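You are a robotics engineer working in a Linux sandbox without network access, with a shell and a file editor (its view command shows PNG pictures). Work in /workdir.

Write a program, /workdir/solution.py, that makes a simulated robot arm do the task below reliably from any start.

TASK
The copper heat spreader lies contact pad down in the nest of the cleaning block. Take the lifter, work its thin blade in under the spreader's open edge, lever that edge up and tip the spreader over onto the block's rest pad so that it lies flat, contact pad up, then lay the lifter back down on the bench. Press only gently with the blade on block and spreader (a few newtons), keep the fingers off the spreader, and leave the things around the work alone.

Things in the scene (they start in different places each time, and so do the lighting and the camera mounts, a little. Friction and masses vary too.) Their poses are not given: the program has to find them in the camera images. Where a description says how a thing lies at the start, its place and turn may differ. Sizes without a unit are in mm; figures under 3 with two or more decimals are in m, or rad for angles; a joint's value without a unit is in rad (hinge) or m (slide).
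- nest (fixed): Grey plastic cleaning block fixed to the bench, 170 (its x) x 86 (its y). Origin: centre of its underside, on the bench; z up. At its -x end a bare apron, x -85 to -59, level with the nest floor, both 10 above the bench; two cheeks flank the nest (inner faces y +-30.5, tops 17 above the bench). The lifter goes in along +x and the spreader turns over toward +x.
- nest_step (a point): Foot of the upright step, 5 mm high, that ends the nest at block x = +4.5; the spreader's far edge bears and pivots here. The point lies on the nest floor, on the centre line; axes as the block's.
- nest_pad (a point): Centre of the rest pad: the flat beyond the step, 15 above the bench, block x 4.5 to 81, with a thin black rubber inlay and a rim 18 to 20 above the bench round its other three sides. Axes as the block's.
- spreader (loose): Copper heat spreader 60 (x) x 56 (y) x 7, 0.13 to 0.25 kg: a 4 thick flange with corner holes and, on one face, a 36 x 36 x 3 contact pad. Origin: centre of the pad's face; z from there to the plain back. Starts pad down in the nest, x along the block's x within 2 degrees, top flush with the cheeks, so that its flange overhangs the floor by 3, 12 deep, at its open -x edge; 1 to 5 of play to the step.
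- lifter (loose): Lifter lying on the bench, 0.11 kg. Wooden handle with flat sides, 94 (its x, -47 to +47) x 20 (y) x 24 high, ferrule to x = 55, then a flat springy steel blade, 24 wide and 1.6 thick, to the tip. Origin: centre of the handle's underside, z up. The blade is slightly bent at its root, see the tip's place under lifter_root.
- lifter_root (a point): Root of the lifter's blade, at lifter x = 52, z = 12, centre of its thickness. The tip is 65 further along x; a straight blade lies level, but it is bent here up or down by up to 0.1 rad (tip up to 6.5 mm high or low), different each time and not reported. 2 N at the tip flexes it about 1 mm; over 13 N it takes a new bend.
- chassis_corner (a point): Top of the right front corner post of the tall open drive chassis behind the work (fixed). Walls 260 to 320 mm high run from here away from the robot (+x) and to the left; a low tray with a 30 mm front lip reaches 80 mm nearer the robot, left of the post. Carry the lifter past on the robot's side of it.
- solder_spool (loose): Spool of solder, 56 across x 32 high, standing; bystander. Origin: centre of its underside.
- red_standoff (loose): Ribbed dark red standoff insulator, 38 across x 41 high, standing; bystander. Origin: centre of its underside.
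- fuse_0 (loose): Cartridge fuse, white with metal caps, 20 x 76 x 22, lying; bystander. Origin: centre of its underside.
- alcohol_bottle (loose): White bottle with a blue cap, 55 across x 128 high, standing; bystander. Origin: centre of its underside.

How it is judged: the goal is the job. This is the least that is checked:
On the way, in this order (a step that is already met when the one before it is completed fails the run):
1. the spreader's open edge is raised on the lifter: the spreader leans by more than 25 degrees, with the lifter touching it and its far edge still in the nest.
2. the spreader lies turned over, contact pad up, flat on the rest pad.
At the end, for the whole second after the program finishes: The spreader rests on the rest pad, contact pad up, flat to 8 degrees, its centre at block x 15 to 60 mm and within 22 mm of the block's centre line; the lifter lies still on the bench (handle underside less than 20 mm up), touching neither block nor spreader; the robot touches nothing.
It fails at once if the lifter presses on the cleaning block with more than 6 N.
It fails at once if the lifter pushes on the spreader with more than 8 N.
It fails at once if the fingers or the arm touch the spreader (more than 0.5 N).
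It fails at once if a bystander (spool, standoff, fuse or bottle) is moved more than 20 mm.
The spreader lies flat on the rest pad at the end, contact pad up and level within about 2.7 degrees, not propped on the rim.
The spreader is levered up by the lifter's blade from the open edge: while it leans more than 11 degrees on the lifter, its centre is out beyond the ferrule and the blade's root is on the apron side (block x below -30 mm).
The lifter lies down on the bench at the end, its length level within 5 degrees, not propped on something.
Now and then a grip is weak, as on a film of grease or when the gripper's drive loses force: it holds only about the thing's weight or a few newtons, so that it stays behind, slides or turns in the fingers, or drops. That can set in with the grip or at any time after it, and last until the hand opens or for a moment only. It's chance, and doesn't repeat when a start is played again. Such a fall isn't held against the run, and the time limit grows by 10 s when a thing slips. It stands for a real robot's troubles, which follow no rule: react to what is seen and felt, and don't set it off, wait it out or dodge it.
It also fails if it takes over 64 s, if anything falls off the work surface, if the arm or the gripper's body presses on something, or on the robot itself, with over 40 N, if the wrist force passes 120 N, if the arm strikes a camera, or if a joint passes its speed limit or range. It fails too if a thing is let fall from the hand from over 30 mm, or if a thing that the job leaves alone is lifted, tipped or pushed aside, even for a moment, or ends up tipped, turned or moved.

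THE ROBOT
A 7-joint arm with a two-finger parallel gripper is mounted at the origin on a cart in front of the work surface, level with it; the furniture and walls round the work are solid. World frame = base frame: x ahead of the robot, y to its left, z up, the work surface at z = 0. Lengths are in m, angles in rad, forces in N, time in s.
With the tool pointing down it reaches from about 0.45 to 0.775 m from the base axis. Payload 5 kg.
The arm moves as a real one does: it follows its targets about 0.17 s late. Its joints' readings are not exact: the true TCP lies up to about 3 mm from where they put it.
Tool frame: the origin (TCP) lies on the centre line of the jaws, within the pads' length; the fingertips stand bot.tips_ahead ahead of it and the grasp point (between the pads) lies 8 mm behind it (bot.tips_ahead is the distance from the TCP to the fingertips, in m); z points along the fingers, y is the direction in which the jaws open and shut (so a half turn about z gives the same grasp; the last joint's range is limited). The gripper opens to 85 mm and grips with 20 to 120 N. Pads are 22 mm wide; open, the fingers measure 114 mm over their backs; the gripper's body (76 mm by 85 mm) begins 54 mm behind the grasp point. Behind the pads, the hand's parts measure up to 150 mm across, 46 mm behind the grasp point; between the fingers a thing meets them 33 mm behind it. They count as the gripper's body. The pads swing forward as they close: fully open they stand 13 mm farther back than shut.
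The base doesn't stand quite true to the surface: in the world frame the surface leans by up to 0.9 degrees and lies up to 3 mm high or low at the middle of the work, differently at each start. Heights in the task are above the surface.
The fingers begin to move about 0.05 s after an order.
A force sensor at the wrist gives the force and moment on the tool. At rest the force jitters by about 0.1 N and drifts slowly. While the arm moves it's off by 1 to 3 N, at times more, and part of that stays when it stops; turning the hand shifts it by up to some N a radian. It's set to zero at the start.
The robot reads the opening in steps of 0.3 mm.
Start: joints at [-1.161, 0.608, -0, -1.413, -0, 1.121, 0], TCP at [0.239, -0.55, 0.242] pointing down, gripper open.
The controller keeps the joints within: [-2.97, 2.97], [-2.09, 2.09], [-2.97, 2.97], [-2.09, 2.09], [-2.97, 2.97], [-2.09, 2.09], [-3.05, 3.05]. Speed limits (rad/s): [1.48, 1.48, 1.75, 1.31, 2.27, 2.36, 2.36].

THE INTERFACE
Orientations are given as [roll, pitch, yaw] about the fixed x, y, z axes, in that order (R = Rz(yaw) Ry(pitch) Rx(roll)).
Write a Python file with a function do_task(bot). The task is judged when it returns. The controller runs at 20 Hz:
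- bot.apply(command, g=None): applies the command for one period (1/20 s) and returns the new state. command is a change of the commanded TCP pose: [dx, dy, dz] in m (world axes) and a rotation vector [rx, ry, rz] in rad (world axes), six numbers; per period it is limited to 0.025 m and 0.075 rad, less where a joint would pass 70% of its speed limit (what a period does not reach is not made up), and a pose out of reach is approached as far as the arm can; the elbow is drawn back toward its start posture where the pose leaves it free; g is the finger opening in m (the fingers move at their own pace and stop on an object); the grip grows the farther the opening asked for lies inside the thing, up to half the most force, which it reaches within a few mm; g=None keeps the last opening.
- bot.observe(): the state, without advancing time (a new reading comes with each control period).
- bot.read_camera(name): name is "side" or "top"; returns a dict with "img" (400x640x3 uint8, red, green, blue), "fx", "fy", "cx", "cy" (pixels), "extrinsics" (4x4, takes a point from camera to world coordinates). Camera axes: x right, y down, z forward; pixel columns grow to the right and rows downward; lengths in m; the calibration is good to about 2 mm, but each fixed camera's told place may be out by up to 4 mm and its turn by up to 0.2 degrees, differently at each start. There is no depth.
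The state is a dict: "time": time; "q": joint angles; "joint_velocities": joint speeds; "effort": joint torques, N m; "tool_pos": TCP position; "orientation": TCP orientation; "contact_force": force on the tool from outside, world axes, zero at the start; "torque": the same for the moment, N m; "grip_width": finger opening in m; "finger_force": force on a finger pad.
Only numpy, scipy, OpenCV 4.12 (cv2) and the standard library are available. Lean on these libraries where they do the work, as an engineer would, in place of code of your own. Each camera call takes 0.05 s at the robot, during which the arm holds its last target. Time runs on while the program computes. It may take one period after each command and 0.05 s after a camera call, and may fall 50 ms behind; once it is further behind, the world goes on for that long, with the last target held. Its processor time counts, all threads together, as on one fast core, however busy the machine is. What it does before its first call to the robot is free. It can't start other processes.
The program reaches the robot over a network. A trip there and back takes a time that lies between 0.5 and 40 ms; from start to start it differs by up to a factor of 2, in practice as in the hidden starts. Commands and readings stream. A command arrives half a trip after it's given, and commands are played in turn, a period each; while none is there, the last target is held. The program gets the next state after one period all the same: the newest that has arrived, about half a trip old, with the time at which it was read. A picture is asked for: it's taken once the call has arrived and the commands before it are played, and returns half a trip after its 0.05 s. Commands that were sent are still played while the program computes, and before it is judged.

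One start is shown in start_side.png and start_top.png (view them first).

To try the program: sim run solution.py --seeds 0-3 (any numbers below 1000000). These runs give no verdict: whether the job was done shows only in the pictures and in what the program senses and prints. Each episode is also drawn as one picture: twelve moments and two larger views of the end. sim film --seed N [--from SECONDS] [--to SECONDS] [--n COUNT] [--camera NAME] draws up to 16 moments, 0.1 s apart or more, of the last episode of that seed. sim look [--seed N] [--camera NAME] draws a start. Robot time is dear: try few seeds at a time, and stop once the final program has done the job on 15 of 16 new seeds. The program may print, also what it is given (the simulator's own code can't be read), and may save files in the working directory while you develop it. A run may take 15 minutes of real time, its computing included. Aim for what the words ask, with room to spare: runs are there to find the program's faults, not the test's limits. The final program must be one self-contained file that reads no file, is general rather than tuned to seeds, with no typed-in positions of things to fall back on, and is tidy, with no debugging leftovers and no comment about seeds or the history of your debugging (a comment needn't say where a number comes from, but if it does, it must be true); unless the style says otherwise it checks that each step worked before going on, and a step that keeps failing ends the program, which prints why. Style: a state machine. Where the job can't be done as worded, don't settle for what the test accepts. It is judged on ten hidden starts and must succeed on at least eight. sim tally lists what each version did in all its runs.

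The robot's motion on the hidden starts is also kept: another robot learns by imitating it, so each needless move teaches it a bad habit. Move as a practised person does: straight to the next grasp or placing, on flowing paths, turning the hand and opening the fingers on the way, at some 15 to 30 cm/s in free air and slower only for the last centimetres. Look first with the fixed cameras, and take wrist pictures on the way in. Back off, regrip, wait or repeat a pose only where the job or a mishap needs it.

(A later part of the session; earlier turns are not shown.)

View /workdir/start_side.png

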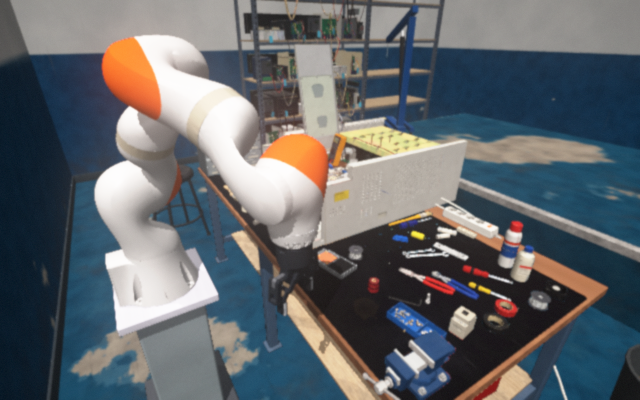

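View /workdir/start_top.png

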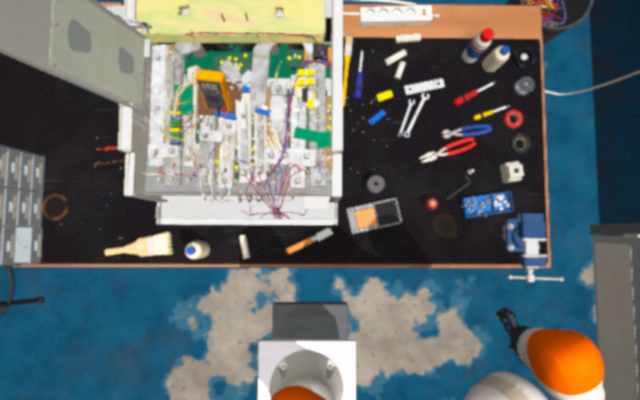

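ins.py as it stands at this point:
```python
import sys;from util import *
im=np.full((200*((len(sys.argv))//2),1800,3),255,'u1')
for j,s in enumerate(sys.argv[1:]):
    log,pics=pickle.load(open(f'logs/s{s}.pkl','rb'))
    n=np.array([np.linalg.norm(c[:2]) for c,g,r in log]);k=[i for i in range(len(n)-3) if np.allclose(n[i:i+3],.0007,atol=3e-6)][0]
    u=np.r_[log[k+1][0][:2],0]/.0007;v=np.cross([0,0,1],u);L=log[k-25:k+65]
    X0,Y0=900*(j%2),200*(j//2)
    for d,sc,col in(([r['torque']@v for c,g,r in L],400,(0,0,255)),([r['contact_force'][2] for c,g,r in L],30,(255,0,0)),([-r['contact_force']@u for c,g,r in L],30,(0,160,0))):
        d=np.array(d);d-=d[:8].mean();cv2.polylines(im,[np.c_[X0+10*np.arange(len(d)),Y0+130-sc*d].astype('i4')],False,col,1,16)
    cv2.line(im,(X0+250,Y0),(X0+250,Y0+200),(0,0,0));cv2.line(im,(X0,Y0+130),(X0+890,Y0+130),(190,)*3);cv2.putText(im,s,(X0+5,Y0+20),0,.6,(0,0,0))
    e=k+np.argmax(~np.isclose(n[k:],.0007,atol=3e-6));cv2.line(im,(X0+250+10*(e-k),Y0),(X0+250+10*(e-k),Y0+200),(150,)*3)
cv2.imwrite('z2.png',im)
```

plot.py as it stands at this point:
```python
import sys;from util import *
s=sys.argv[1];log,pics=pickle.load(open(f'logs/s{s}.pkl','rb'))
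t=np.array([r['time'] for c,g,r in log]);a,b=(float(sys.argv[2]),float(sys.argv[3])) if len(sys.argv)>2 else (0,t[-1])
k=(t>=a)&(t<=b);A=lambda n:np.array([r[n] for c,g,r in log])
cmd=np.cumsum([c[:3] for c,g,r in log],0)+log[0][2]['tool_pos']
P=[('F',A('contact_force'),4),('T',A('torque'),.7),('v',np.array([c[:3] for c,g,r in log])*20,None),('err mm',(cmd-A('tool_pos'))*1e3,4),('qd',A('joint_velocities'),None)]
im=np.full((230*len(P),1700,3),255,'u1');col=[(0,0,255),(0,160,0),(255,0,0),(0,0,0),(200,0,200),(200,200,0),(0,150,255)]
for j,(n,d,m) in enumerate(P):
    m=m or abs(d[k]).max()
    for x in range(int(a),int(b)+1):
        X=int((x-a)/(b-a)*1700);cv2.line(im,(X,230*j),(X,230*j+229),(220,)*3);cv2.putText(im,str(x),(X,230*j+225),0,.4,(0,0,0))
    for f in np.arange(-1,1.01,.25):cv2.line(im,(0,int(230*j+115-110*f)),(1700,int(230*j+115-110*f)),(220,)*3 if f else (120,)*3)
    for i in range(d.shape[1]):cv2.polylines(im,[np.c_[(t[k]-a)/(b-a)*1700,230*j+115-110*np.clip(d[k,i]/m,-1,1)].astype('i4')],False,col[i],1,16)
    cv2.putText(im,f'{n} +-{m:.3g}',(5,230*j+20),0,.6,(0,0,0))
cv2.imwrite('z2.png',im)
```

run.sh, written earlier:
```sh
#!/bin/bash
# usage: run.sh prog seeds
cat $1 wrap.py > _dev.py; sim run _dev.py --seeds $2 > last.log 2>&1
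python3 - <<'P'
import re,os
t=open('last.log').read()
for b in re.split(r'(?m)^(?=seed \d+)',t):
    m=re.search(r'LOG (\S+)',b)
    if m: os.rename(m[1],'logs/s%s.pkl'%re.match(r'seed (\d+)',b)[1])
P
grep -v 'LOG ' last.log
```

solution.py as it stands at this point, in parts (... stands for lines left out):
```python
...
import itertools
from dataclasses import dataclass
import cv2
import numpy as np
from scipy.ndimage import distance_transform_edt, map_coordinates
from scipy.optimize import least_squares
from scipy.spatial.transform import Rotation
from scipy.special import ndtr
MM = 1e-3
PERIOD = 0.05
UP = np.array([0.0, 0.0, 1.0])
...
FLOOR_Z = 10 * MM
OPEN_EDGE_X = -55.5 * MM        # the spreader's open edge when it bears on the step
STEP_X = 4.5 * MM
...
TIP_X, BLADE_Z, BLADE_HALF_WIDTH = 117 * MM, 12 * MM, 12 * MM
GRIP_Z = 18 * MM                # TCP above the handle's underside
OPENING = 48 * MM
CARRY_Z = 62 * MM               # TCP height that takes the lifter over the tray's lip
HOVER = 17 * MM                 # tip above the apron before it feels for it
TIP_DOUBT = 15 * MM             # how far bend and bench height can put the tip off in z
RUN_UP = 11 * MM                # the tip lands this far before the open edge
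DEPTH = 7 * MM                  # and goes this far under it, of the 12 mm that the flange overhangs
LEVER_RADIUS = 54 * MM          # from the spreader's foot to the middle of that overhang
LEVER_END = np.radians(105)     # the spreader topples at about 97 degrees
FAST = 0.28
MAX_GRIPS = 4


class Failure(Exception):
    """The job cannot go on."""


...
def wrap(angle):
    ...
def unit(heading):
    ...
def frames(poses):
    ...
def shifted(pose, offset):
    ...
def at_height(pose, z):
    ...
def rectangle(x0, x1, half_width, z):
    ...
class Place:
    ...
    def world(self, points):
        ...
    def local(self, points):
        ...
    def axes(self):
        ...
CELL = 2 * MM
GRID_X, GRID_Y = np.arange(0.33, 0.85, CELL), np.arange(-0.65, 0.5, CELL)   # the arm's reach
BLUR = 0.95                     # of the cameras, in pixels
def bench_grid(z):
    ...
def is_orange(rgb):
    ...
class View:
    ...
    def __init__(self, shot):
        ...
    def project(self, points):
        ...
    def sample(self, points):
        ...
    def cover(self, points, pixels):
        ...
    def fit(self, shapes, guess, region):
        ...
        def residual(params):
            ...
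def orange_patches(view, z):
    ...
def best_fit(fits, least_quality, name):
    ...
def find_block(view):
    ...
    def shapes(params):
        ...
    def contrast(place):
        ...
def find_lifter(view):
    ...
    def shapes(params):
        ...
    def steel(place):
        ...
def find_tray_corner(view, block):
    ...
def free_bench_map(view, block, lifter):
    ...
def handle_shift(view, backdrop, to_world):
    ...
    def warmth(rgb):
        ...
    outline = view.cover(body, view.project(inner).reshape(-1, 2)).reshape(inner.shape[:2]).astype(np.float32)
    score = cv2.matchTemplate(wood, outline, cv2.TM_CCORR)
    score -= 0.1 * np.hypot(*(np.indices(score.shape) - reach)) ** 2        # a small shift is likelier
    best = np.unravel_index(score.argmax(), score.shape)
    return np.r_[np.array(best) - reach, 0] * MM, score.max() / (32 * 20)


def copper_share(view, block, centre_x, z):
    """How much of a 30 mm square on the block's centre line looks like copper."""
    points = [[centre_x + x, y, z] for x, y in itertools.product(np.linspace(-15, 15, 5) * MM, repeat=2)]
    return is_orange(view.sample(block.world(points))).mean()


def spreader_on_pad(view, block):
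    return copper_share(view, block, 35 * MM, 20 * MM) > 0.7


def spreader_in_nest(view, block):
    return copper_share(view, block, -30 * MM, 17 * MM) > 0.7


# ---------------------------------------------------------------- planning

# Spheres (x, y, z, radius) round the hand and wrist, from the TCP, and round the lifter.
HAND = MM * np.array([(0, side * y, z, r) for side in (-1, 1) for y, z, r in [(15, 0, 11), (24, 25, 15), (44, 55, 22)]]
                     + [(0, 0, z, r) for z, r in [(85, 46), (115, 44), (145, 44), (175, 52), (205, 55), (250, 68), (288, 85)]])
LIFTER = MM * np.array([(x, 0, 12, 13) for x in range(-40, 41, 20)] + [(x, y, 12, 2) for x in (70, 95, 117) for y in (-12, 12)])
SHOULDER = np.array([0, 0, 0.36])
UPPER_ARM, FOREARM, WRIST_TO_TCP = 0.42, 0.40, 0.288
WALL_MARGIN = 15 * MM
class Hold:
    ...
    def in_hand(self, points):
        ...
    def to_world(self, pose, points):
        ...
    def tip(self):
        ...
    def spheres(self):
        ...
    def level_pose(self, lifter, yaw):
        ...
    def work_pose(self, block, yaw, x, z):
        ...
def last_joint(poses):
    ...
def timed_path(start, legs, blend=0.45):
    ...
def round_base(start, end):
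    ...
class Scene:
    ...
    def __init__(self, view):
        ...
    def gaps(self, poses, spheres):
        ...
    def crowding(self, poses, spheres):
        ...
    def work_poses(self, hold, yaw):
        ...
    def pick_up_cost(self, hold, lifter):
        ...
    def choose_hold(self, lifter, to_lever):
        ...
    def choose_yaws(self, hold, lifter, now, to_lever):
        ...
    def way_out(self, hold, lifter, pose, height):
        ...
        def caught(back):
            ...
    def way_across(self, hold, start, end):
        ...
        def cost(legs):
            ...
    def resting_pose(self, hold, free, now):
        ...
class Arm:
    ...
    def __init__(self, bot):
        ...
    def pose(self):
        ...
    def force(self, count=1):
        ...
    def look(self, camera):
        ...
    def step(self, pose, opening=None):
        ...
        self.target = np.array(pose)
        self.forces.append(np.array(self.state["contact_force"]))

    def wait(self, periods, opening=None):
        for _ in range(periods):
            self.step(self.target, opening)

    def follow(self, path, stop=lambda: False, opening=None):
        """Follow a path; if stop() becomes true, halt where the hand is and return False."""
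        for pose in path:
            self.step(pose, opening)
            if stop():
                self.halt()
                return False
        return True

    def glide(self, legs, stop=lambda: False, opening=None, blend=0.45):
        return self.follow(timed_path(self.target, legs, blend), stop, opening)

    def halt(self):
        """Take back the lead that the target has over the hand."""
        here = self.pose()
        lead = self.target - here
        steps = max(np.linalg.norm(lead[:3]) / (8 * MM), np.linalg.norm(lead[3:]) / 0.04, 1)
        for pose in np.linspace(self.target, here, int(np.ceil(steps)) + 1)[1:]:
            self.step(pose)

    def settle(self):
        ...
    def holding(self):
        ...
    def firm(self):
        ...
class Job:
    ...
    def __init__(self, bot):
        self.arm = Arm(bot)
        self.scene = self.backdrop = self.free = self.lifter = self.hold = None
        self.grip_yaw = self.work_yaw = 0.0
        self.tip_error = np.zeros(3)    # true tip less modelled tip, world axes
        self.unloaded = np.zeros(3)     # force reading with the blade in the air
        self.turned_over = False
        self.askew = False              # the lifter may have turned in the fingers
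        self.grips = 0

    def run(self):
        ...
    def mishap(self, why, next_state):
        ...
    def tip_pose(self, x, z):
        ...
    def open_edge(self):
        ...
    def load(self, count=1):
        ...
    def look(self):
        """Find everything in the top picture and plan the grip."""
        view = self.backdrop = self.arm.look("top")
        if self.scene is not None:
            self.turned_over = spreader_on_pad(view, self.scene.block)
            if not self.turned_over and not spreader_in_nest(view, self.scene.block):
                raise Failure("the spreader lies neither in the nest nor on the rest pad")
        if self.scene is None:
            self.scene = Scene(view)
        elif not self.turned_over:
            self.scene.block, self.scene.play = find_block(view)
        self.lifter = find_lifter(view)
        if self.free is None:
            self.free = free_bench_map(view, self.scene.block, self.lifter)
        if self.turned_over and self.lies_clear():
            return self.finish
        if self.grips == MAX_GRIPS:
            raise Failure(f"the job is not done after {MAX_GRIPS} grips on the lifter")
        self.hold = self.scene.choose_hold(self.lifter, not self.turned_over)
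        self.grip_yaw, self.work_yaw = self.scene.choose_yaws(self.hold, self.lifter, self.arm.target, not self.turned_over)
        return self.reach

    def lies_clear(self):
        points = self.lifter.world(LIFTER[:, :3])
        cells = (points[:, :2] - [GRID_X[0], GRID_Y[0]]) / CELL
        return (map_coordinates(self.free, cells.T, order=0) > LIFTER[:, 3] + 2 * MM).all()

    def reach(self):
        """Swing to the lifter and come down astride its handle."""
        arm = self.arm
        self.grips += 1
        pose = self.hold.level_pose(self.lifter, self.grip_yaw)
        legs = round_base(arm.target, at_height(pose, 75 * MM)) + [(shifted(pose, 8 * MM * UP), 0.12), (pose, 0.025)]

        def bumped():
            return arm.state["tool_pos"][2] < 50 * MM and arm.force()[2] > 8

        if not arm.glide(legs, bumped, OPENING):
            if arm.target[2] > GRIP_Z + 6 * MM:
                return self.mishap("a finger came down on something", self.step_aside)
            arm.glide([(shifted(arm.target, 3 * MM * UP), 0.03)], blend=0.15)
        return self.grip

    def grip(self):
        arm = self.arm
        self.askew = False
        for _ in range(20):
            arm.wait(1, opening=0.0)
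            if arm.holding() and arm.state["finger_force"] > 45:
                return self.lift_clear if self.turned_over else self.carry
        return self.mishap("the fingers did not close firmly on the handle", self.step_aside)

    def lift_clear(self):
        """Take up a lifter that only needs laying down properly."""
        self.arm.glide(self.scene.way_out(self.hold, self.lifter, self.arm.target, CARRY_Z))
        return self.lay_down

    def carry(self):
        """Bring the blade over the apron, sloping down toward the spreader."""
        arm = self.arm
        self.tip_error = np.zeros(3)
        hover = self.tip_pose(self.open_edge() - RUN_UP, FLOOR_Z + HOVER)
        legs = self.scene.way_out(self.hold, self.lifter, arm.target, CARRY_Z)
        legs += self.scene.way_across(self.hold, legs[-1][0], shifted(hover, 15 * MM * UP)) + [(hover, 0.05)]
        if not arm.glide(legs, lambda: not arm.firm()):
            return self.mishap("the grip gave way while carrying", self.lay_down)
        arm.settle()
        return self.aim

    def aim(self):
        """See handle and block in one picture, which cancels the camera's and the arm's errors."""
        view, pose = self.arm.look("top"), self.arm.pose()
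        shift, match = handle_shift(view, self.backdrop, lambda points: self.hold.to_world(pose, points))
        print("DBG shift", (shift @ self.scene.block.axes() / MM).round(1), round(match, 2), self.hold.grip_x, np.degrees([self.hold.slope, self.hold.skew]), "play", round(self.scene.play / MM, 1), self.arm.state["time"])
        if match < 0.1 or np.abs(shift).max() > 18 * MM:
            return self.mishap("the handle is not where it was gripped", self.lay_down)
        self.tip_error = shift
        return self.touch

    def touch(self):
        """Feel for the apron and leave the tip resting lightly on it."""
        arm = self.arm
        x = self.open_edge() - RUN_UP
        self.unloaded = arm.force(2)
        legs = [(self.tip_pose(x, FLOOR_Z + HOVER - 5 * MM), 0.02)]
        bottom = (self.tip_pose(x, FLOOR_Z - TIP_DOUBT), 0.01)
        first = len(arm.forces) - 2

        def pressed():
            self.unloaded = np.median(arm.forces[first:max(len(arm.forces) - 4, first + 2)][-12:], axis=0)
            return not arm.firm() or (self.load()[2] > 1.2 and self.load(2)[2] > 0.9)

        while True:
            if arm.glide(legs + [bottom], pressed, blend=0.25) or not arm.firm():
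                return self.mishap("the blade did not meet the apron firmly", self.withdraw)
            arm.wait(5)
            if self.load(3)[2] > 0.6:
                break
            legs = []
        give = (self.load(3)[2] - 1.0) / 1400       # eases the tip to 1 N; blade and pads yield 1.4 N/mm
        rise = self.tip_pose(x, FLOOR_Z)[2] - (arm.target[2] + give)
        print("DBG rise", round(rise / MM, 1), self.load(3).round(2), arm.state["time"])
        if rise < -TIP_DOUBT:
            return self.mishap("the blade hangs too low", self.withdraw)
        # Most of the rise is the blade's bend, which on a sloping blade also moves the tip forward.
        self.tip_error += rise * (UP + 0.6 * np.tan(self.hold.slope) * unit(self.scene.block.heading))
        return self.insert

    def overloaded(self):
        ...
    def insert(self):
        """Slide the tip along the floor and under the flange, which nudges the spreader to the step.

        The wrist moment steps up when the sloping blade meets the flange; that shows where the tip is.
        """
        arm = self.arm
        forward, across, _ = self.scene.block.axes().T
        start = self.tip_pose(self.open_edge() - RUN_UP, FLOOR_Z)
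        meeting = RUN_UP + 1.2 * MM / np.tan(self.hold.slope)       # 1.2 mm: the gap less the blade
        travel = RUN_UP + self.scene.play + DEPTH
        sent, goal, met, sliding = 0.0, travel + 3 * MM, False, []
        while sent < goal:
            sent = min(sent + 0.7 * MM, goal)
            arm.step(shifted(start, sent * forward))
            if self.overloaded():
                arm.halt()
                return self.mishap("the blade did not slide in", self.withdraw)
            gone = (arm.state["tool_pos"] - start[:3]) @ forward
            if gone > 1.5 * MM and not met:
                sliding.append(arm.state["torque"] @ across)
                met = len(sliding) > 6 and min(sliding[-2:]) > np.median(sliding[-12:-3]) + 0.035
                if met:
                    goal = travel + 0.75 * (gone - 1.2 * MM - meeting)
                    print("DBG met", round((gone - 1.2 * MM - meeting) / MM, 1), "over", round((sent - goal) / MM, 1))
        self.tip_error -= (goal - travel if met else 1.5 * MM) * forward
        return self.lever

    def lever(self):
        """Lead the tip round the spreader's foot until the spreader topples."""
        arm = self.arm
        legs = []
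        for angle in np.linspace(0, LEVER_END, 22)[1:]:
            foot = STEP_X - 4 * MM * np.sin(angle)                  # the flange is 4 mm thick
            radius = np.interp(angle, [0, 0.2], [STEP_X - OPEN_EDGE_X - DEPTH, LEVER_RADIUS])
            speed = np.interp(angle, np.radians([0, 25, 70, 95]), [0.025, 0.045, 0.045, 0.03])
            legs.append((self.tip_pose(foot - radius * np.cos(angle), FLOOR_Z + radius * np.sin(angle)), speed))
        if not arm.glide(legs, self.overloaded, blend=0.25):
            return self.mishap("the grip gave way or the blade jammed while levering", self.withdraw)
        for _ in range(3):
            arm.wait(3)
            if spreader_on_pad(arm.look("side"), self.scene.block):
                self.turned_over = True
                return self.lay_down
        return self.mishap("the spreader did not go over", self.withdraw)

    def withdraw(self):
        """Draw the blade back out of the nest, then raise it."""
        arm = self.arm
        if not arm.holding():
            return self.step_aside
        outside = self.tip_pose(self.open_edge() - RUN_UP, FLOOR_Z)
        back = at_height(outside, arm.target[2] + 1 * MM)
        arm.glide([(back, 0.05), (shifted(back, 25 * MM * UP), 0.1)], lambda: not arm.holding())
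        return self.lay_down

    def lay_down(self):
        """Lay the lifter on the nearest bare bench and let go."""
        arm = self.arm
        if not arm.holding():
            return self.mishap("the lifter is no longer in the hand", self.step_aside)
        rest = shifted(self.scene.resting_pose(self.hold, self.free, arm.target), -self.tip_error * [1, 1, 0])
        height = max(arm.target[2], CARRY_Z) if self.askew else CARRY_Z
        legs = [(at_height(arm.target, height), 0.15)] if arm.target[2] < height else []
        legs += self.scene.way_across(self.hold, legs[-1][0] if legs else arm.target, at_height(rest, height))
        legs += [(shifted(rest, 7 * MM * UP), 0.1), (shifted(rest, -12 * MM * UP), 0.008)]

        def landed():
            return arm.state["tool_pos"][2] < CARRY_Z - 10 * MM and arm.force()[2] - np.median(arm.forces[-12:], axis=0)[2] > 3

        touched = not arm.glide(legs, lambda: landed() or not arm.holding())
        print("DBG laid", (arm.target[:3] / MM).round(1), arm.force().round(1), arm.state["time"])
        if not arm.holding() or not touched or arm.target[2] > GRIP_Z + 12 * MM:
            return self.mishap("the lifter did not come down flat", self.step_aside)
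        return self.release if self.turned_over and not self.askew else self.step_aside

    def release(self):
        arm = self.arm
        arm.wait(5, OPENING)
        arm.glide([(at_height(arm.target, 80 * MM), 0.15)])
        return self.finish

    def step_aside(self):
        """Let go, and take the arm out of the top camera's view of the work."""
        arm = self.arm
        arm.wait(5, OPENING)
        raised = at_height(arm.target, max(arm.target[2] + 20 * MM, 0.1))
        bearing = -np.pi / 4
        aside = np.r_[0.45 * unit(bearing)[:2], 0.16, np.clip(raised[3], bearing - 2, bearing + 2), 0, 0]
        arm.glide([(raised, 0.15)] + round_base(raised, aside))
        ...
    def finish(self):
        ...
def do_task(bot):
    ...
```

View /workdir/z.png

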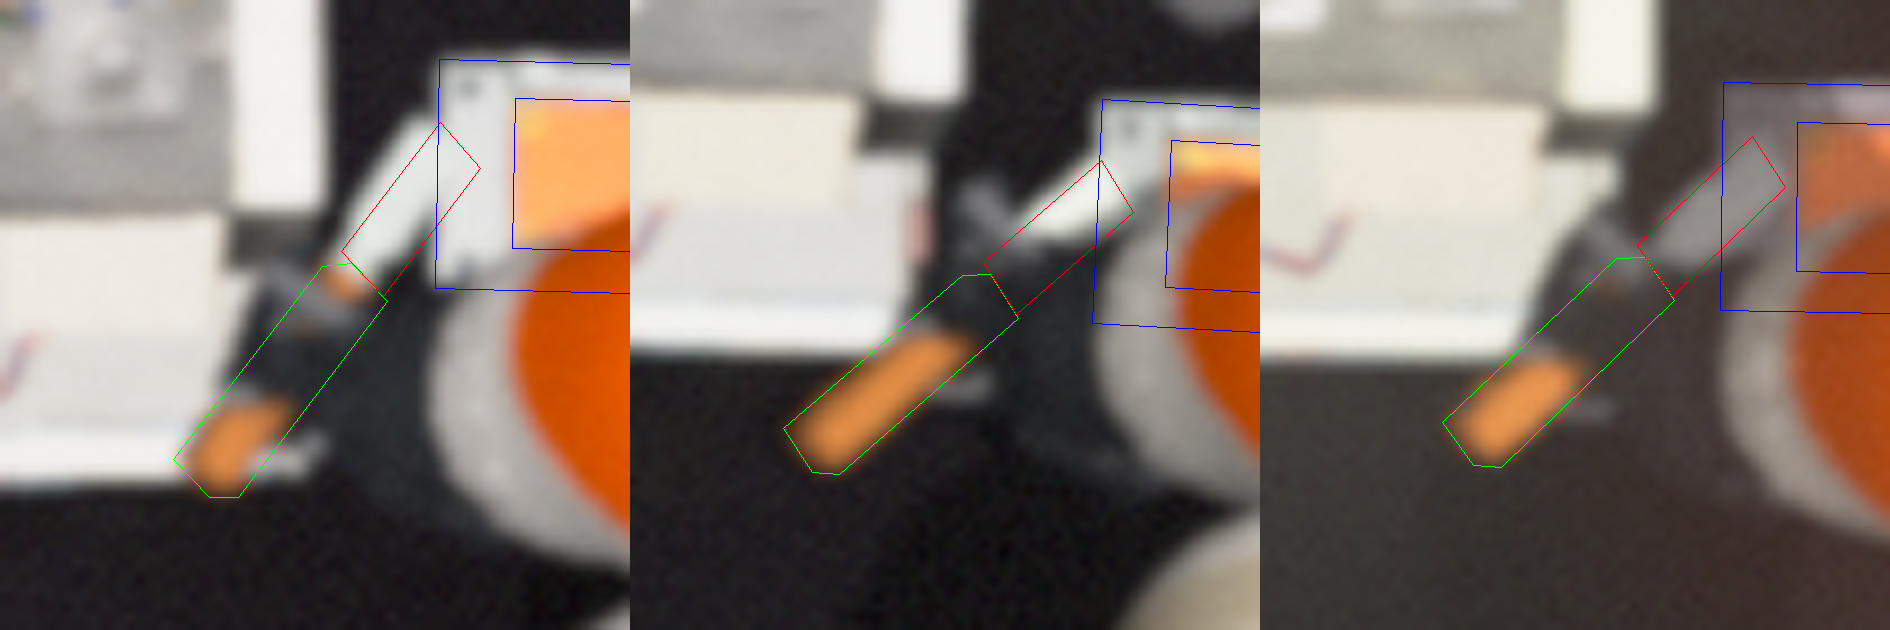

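```bash
cd /workdir; python3 - <<'E'
t=open('solution.py').read()
def rep(a,b):
    global t
    assert t.count(a)==1,a
    t=t.replace(a,b)
def between(a,b,new):
    global t
    i=t.index(a);j=t.index(b,i);t=t[:i]+new+t[j:]
between("    def follow(self","    def halt(self",'''    def follow(self, path, stop=lambda: False, opening=None):
        """Follow a path; break off and return False if stop() becomes true."""
        for pose in path:
            self.step(pose, opening)
            if stop():
                return False
        return True

    def glide(self, legs, stop=lambda: False, opening=None, blend=0.45):
        return self.follow(timed_path(self.target, legs, blend), stop, opening)

''')
rep('''"""Take back the lead that the target has over the hand."""''','''"""Stop on a contact: take back the lead that the target has over the hand."""''')
between("def copper_share","# ---------------------------------------------------------------- planning",'''def looks_copper(view, block, xs, z):
    """Whether copper is seen at height z over a stretch (mm) of the block's middle."""
    points = MM * np.array([[x, y, z] for x in np.linspace(*xs, 5) for y in np.linspace(-15, 15, 5)])
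    return is_orange(view.sample(block.world(points))).mean() > 0.7


def spreader_on_pad(view, block):
    return looks_copper(view, block, (20, 50), 20)


def spreader_in_nest(view, block):
    return looks_copper(view, block, (-45, -15), 17)


def spreader_raised(side_view, block, angle):
    """Whether the spreader's open end stands at about this angle, above where it shows lying flat."""
    x, z = 2 - 52 * np.cos(angle), 14 + 52 * np.sin(angle)
    return looks_copper(side_view, block, (x - 1, x + 1), z)


''')
between("    def reach(self)","    def aim(self)",'''    def reach(self):
        """Swing to the lifter and come down astride its handle."""
        arm = self.arm
        pose = self.hold.level_pose(self.lifter, self.grip_yaw)
        legs = round_base(arm.target, at_height(pose, 75 * MM)) + [(shifted(pose, 8 * MM * UP), 0.12), (pose, 0.025)]

        def bumped():
            return arm.state["tool_pos"][2] < 50 * MM and arm.force()[2] > 8

        if not arm.glide(legs, bumped, OPENING):
            arm.halt()
            if arm.target[2] > GRIP_Z + 6 * MM:
                return self.mishap("a finger came down on something", self.step_aside)
            arm.glide([(shifted(arm.target, 3 * MM * UP), 0.03)], blend=0.15)
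        self.grip_pose = arm.target
        return self.grip

    def grip(self):
        arm = self.arm
        if self.grips == MAX_GRIPS:
            raise Failure(f"the job is not done after {MAX_GRIPS} grips on the lifter")
        self.grips += 1
        self.askew, self.tip_error = False, np.zeros(3)
        for _ in range(12):
            arm.wait(1, opening=0.0)
            if arm.holding() and arm.state["finger_force"] > 45:
                return self.lift_clear if self.turned_over else self.carry
        return self.mishap("the fingers did not close firmly", self.regrip if arm.holding() else self.step_aside)

    def regrip(self):
        """Let go of a lifter that has hardly left its place, and come back to the grip."""
        self.arm.glide([(self.grip_pose, 0.04)], opening=OPENING, blend=0.3)
        self.arm.wait(3)
        return self.grip

    def lift_clear(self):
        """Take up a lifter that only needs laying down properly."""
        self.arm.glide(self.scene.way_out(self.hold, self.lifter, self.arm.target, CARRY_Z))
        return self.lay_down

    def carry(self):
        """Bring the blade over the apron, sloping down toward the spreader."""
        arm = self.arm
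        hover = self.tip_pose(self.open_edge() - RUN_UP, FLOOR_Z + HOVER)
        legs = self.scene.way_out(self.hold, self.lifter, arm.target, CARRY_Z)
        legs += self.scene.way_across(self.hold, legs[-1][0], shifted(hover, 15 * MM * UP)) + [(hover, 0.05)]
        if not arm.glide(legs, lambda: not arm.firm()):
            moved = arm.pose() - self.grip_pose
            in_place = np.hypot(*moved[:2]) < 4 * MM and moved[2] < 18 * MM
            return self.mishap("the grip gave way while carrying", self.regrip if in_place else self.lay_down)
        arm.settle()
        return self.aim

''')
rep('''        if self.grips == MAX_GRIPS:
            raise Failure(f"the job is not done after {MAX_GRIPS} grips on the lifter")
        self.hold =''','''        self.looks += 1
        if self.looks > MAX_TRIES:
            raise Failure(f"the job is not done after {MAX_TRIES} tries")
        self.hold =''')
rep('''        if self.grips == MAX_GRIPS:
            raise Failure(f"the job is not done after {MAX_GRIPS} grips on the lifter")
        self.grips += 1
''','')
rep('''come back to the grip."""
''','''come back to the grip."""
        self.regrips += 1
        if self.regrips > MAX_TRIES:
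            return self.step_aside
''')
rep("MAX_GRIPS = 4","MAX_TRIES = 4");rep("self.grips = 0","self.looks = self.regrips = 0")
rep("self.lifter = self.hold = None","self.lifter = self.hold = self.grip_pose = None")
rep('''            if arm.glide(legs + [bottom], pressed, blend=0.25) or not arm.firm():
                return self.mishap("the blade did not meet the apron firmly", self.withdraw)
''','''            missed = arm.glide(legs + [bottom], pressed, blend=0.25)
            arm.halt()
            if missed or not arm.firm():
                return self.mishap("the blade did not meet the apron firmly", self.withdraw)
''')
between('''        forward, across, _ = self.scene''',"    def lever(self)",'''        forward, across, _ = self.scene.block.axes().T
        start = at_height(arm.target, self.tip_pose(0, FLOOR_Z)[2])

        def way_to(x):
            return (self.tip_pose(x, FLOOR_Z) - start)[:3] @ forward

        meeting = way_to(self.open_edge() + 1.2 * MM / np.tan(self.hold.slope))     # 1.2 mm: gap less blade
        sent, goal, met, moments = 0.0, meeting + 13 * MM, False, []
        while sent < goal:
            sent = min(sent + 0.7 * MM, goal)
            arm.step(shifted(start, sent * forward))
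            if self.overloaded():
                arm.halt()
                return self.mishap("the blade did not slide in", self.withdraw)
            gone = (arm.state["tool_pos"] - start[:3]) @ forward
            if gone > 1.5 * MM and not met:
                moments.append(arm.state["torque"] @ across)
                met = len(moments) > 6 and min(moments[-2:]) > np.median(moments[-12:-3]) + 0.035
                if met:
                    self.tip_error -= 0.75 * (gone - 1.2 * MM - meeting) * forward      # felt 1.2 mm late
                    goal = way_to(OPEN_EDGE_X + DEPTH)
                    print("DBG met", round((gone - 1.2 * MM - meeting) / MM, 1), "over", round((sent - goal) / MM, 1))
        return self.lever if met else self.mishap("the blade did not meet the spreader", self.withdraw)

''')
between('''        if not arm.glide(legs, self.overloaded, blend=0.25):
            return self.mishap("the grip gave way or''',"        for _ in range(3):",'''        floor = arm.target[2]
        unsure = True
        for pose in timed_path(arm.target, legs, blend=0.25):
            arm.step(pose)
            if self.overloaded():
                arm.halt()
                return self.mishap("the grip gave way or the blade jammed while levering", self.withdraw)
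            height = arm.state["tool_pos"][2] - floor
            if unsure and 20 * MM < height < 36 * MM and self.load(7)[2] > -0.25:
                arm.wait(2)
                angle = np.arcsin((arm.state["tool_pos"][2] - floor) / LEVER_RADIUS)
                if not spreader_raised(arm.look("side"), self.scene.block, angle):
                    return self.mishap("the spreader is not coming up with the blade", self.withdraw)
                print("DBG raised after all")
                unsure = False
''')
between("    def withdraw(self)","    def release(self)",'''    def withdraw(self):
        """Draw the blade back out of the nest, then raise it."""
        arm = self.arm
        if not arm.holding():
            return self.step_aside
        outside = self.tip_pose(self.open_edge() - RUN_UP, FLOOR_Z)
        back = at_height(outside, arm.target[2] + 1 * MM)
        arm.glide([(back, 0.06), (shifted(back, 25 * MM * UP), 0.1)], lambda: not arm.holding())
        return self.lay_down

    def lay_down(self):
        """Set the lifter down heel first on the nearest bare bench."""
        arm = self.arm
        if not arm.holding():
            return self.mishap("the lifter is no longer in the hand", self.step_aside)
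        rest = shifted(self.scene.resting_pose(self.hold, self.free, arm.target), -self.tip_error * [1, 1, 0])
        rest[4:] = self.hold.facing * HEEL_FIRST * unit(rest[3] - np.pi / 2)[:2]
        height = max(arm.target[2], CARRY_Z) if self.askew else CARRY_Z
        legs = [(at_height(arm.target, height), 0.15)] if arm.target[2] < height else []
        legs += self.scene.way_across(self.hold, legs[-1][0] if legs else arm.target, at_height(rest, height))
        legs += [(shifted(rest, 28 * MM * UP), 0.1), (shifted(rest, 10 * MM * UP), 0.03 if self.askew else 0.1),
                 (shifted(rest, -10 * MM * UP), 0.012)]

        def landed():
            """A lifter that has turned in the fingers meets the bench early; it is pressed back level."""
            z = arm.state["tool_pos"][2]
            push = arm.force()[2] - np.median(arm.forces[-40:], axis=0)[2]
            return push > (2.5 if z < GRIP_Z + 12 * MM else 10)

        missed = arm.glide(legs, lambda: landed() or not arm.holding())
        if not arm.holding():
            return self.mishap("the lifter slid out of the fingers", self.step_aside)
        arm.halt()
        print("DBG laid", (arm.target[:3] / MM).round(1), arm.force().round(1), arm.state["time"])
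        if missed or arm.target[2] > GRIP_Z + 12 * MM:
            return self.mishap("the lifter did not come down flat", self.step_aside)
        return self.step_aside if self.askew or not self.turned_over else self.release

''')
rep("FAST = 0.28","HEEL_FIRST = np.radians(3)      # the butt lands first, and the pads' twist cushions it\nFAST = 0.28")
open('solution.py','w').write(t)
E
./run.sh solution.py 58,47,5,11 | grep -v drawn; python3 ins.py 58 47 5 11
```

View /workdir/z2.png

```text
seed 58: ran (21.31 s, 0.3 s of it while the program computed)
  peaks (forces smoothed over 0.04 s; joint_speed as a share of its limit): {'wrist_N': 17.53, 'joint_speed': 0.47}
  printed:
    DBG shift [6. 3. 0.] 0.82 0.0 [30. 40.] play 1.5 8.375
    DBG rise 10.1 [-0.24 -0.36  1.48] 11.6917
    DBG met 3.4 over -1.7
    DBG laid [ 462.9 -136.4   17.7] [-2.5  0.1 15.7] 18.7833
    19.9 s: the spreader lies on the rest pad and the lifter on the bench
seed 47: ran (20.5 s, 0.31 s of it while the program computed)
  peaks (forces smoothed over 0.04 s; joint_speed as a share of its limit): {'wrist_N': 19.17, 'joint_speed': 0.67}
  printed:
    DBG shift [-2.1  0.9  0. ] 0.86 -0.015 [30. 50.] play 1.5 8.4833
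    DBG rise -0.4 [ 0.19 -0.04  2.23] 10.6417
    DBG met 7.5 over -0.8
    DBG laid [ 487.9 -161.3   19.9] [-0.6 -2.1 13.4] 18.0333
    19.1 s: the spreader lies on the rest pad and the lifter on the bench
seed 5: ran (23.0 s, 0.46 s of it while the program computed)
  peaks (forces smoothed over 0.04 s; joint_speed as a share of its limit): {'wrist_N': 13.76, 'joint_speed': 0.54}
  printed:
    5.3 s: the grip gave way while carrying
    6.5 s: the grip gave way while carrying
    DBG shift [ 3.  -1.1  0. ] 0.83 0.015 [26.  0.] play 4.5 10.9083
    DBG rise 0.9 [-0.2  -0.36  1.48] 13.1667
    DBG met 2.0 over -4.8
    DBG laid [ 566.8 -271.6   15.4] [-1.6 -3.8 11.3] 20.5333
    21.6 s: the spreader lies on the rest pad and the lifter on the bench
seed 11: ran (18.51 s, 0.35 s of it while the program computed)
  peaks (forces smoothed over 0.04 s; joint_speed as a share of its limit): {'wrist_N': 16.17, 'joint_speed': 0.47}
  printed:
    DBG shift [-2.5 -5.3  0. ] 1.0 0.015 [26.  0.] play 4.5 7.4583
    DBG rise -5.2 [-0.27 -0.54  1.78] 9.225
    DBG met -1.2 over -5.6
    DBG raised after all
    DBG laid [ 562.7 -323.4   22.5] [-0.1 -0.1  4.7] 16.1
    17.1 s: the spreader lies on the rest pad and the lifter on the bench
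4 run
```

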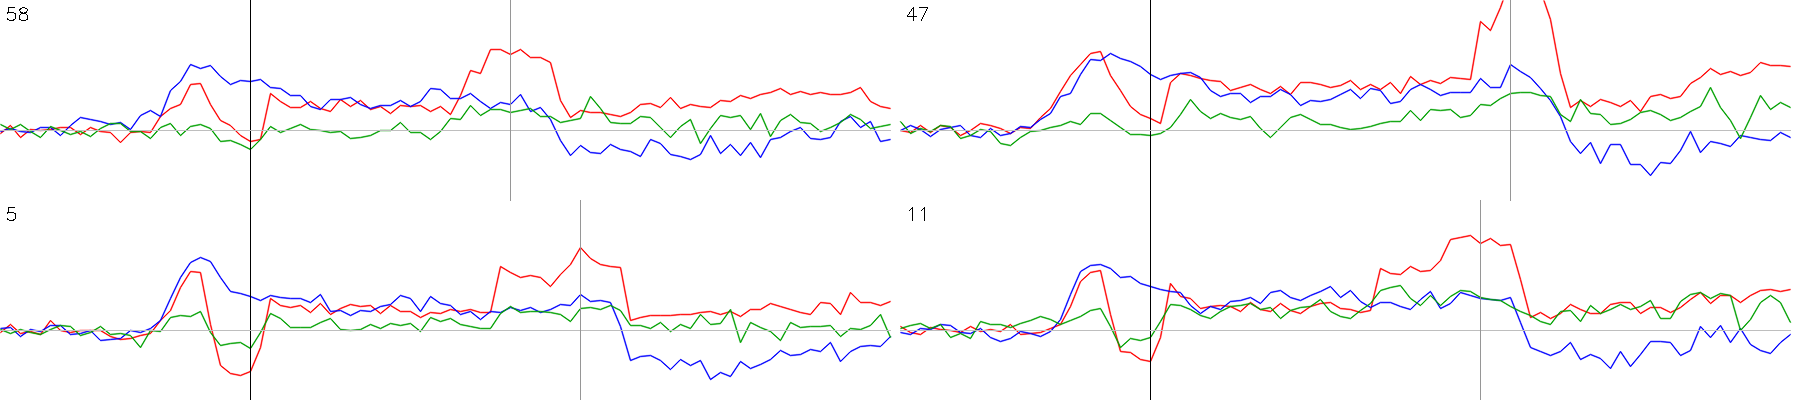

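```bash
cd /workdir; python3 - <<'E'
import pickle,numpy as np
np.set_printoptions(precision=3,suppress=True,linewidth=200)
log,_=pickle.load(open('logs/s5.pkl','rb'))
for c,g,r in log:
    if 4.5<r['time']<8: print(round(r['time'],2),g,r['tool_pos']*1e3,r['contact_force'],round(r['grip_width']*1e3,1),round(r['finger_force'],1))
E
python3 plot.py 5
```

View /workdir/z2.png

```text
4.51 0.048 [453.779 191.759  23.758] [-0.737 -0.526 -0.097] 48.0 0.0
4.56 0.048 [453.767 191.769  22.144] [-0.4   -0.918 -0.2  ] 48.0 0.0
4.61 0.048 [453.767 191.775  20.874] [-0.124 -0.971 -0.355] 48.0 0.0
4.66 0.048 [453.772 191.778  19.916] [ 0.069 -0.992 -0.024] 48.0 0.0
4.71 0.048 [453.772 191.773  19.216] [-0.228 -0.894  0.008] 48.0 0.0
4.76 0.048 [453.774 191.769  18.741] [-0.189 -0.782 -0.026] 48.0 0.0
4.81 0.0 [453.784 191.785  18.444] [-0.352 -0.987 -0.18 ] 48.0 0.0
4.86 0.0 [453.777 191.772  18.253] [-0.194 -0.826 -0.037] 43.4 0.0
4.91 0.0 [453.788 191.784  18.149] [-0.332 -0.994 -0.242] 36.1 0.0
4.96 0.0 [453.788 191.778  18.087] [-0.315 -0.989 -0.136] 28.5 0.0
5.01 0.0 [453.794 191.77   18.054] [-0.051 -1.589  0.193] 21.0 0.0
5.06 0.0 [453.863 191.824  18.237] [-3.074 -1.772 11.731] 18.6 58.3
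5.11 None [453.859 191.819  18.223] [-2.908 -1.936 13.539] 18.6 58.5
5.16 None [453.862 191.811  18.237] [-2.492 -1.83  11.867] 18.6 58.4
5.21 None [453.855 191.817  18.294] [ 0.317 -0.956  1.957] 18.6 58.7
5.26 None [453.793 191.791  18.549] [ 0.028 -0.872 -1.567] 18.6 58.5
5.31 None [453.738 191.75   19.407] [ 0.156 -1.145 -2.019] 19.8 12.7
5.36 0.048 [453.706 191.733  21.126] [-0.237 -0.438 -1.316] 19.8 4.2
5.41 0.048 [453.778 191.761  23.323] [ 0.104 -0.57   0.159] 24.4 0.0
5.46 0.048 [453.846 191.79   24.993] [-0.105 -0.629 -0.078] 32.0 0.0
5.51 0.048 [453.896 191.796  25.906] [-0.285 -1.25   0.491] 39.3 0.0
5.56 0.048 [453.902 191.814  26.067] [ 0.009 -1.283  0.394] 46.6 0.0
5.61 0.048 [453.884 191.806  25.574] [-0.107 -1.286 -0.172] 48.0 0.0
5.66 0.048 [453.868 191.802  24.571] [-0.546 -1.428 -0.189] 48.0 0.0
5.71 0.048 [453.851 191.798  23.248] [-0.081 -1.208  0.406] 48.0 0.0
5.76 0.048 [453.823 191.789  21.858] [-0.295 -0.973 -0.085] 48.0 0.0
5.81 0.048 [453.798 191.784  20.622] [-0.447 -1.397  0.196] 48.0 0.0
5.86 None [453.777 191.776  19.662] [-0.405 -1.274  0.385] 48.0 0.0
5.91 None [453.769 191.778  19.008] [-0.572 -0.916  0.208] 48.0 0.0
5.96 None [453.774 191.772  18.594] [-0.457 -0.8    0.158] 48.0 0.0
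6.01 0.0 [453.784 191.777  18.347] [-0.219 -0.872 -0.02 ] 48.0 0.0
6.06 0.0 [453.79  191.773  18.203] [-0.13  -0.805 -0.167] 43.4 0.0
6.11 0.0 [453.8   191.775  18.12 ] [-0.268 -0.983 -0.047] 36.1 0.0
6.16 0.0 [453.793 191.781  18.062] [-0.204 -0.82   0.073] 28.5 0.0
6.21 0.0 [453.794 191.78   18.039] [-0.244 -0.891 -0.088] 21.0 0.0
6.26 0.0 [453.845 191.817  18.225] [-2.913 -1.838 11.16 ] 18.6 58.4
6.31 None [453.856 191.82   18.224] [-2.87  -1.861 13.343] 18.6 58.7
6.36 None [453.852 191.816  18.231] [-2.713 -1.67  11.771] 18.6 58.6
6.41 None [453.83  191.811  18.292] [-0.128 -0.136  2.052] 18.6 58.6
6.46 None [453.803 191.796  18.551] [ 0.023 -0.73  -1.779] 18.6 58.3
6.51 None [453.732 191.751  19.404] [ 0.332 -1.082 -1.94 ] 19.8 12.8
6.56 0.048 [453.708 191.726  21.13 ] [-0.273 -1.625 -1.124] 19.8 4.4
6.61 0.048 [453.781 191.758  23.323] [-0.232 -0.802 -0.157] 24.4 0.0
6.66 0.048 [453.85  191.794  24.997] [ 0.529 -1.099  1.007] 32.0 0.0
6.71 0.048 [453.884 191.809  25.903] [-0.162 -1.184  0.836] 39.3 0.0
6.76 0.048 [453.896 191.813  26.062] [-0.263 -1.477  0.546] 46.6 0.0
6.81 0.048 [453.89  191.809  25.578] [-0.328 -1.141  0.545] 48.0 0.0
6.86 0.048 [453.864 191.806  24.571] [-0.182 -0.685 -0.26 ] 48.0 0.0
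6.91 0.048 [453.841 191.804  23.249] [-0.272 -0.866 -0.368] 48.0 0.0
6.96 0.048 [453.825 191.784  21.862] [-0.175 -0.767 -0.517] 48.0 0.0
7.01 0.048 [453.806 191.786  20.625] [-0.317 -0.731 -0.384] 48.0 0.0
7.06 None [453.774 191.77   19.659] [-0.555 -0.861 -0.232] 48.0 0.0
7.11 None [453.777 191.771  19.008] [-0.664 -1.021 -0.401] 48.0 0.0
7.16 None [453.77  191.767  18.592] [-0.659 -1.086 -0.143] 48.0 0.0
7.21 0.0 [453.778 191.776  18.348] [-0.69  -1.038 -0.142] 48.0 0.0
7.26 0.0 [453.791 191.783  18.201] [-0.45  -1.278 -0.321] 43.4 0.0
7.31 0.0 [453.802 191.771  18.119] [-0.577 -1.221 -0.277] 36.1 0.0
7.36 0.0 [453.798 191.787  18.067] [-0.485 -1.075 -0.215] 28.5 0.0
7.41 0.0 [453.79  191.772  18.034] [-0.53  -1.204 -0.202] 21.0 0.0
7.46 0.0 [453.853 191.815  18.231] [-3.261 -2.236 11.079] 18.6 58.4
7.51 None [453.859 191.816  18.226] [-3.34  -2.12  13.319] 18.6 58.7
7.56 None [453.857 191.822  18.233] [-2.82  -2.034 11.602] 18.6 58.6
7.61 None [453.821 191.808  18.291] [-1.456 -1.325  3.251] 18.6 58.4
7.66 None [453.793 191.783  18.551] [-0.566 -1.038 -1.735] 18.6 58.6
7.71 None [453.743 191.752  19.41 ] [-0.502 -1.434 -1.977] 18.6 58.6
7.76 None [453.704 191.734  21.135] [-0.308 -0.749 -2.233] 18.6 58.6
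7.81 None [453.682 191.733  23.924] [-0.536 -0.781 -2.228] 18.6 58.6
7.86 None [453.709 191.693  27.861] [-0.265 -1.259 -2.325] 18.6 58.6
7.91 None [453.752 191.545  32.767] [ 0.609 -1.151 -1.682] 18.6 58.6
7.96 None [453.811 191.043  38.276] [-0.314 -0.132 -1.627] 18.6 58.6
```

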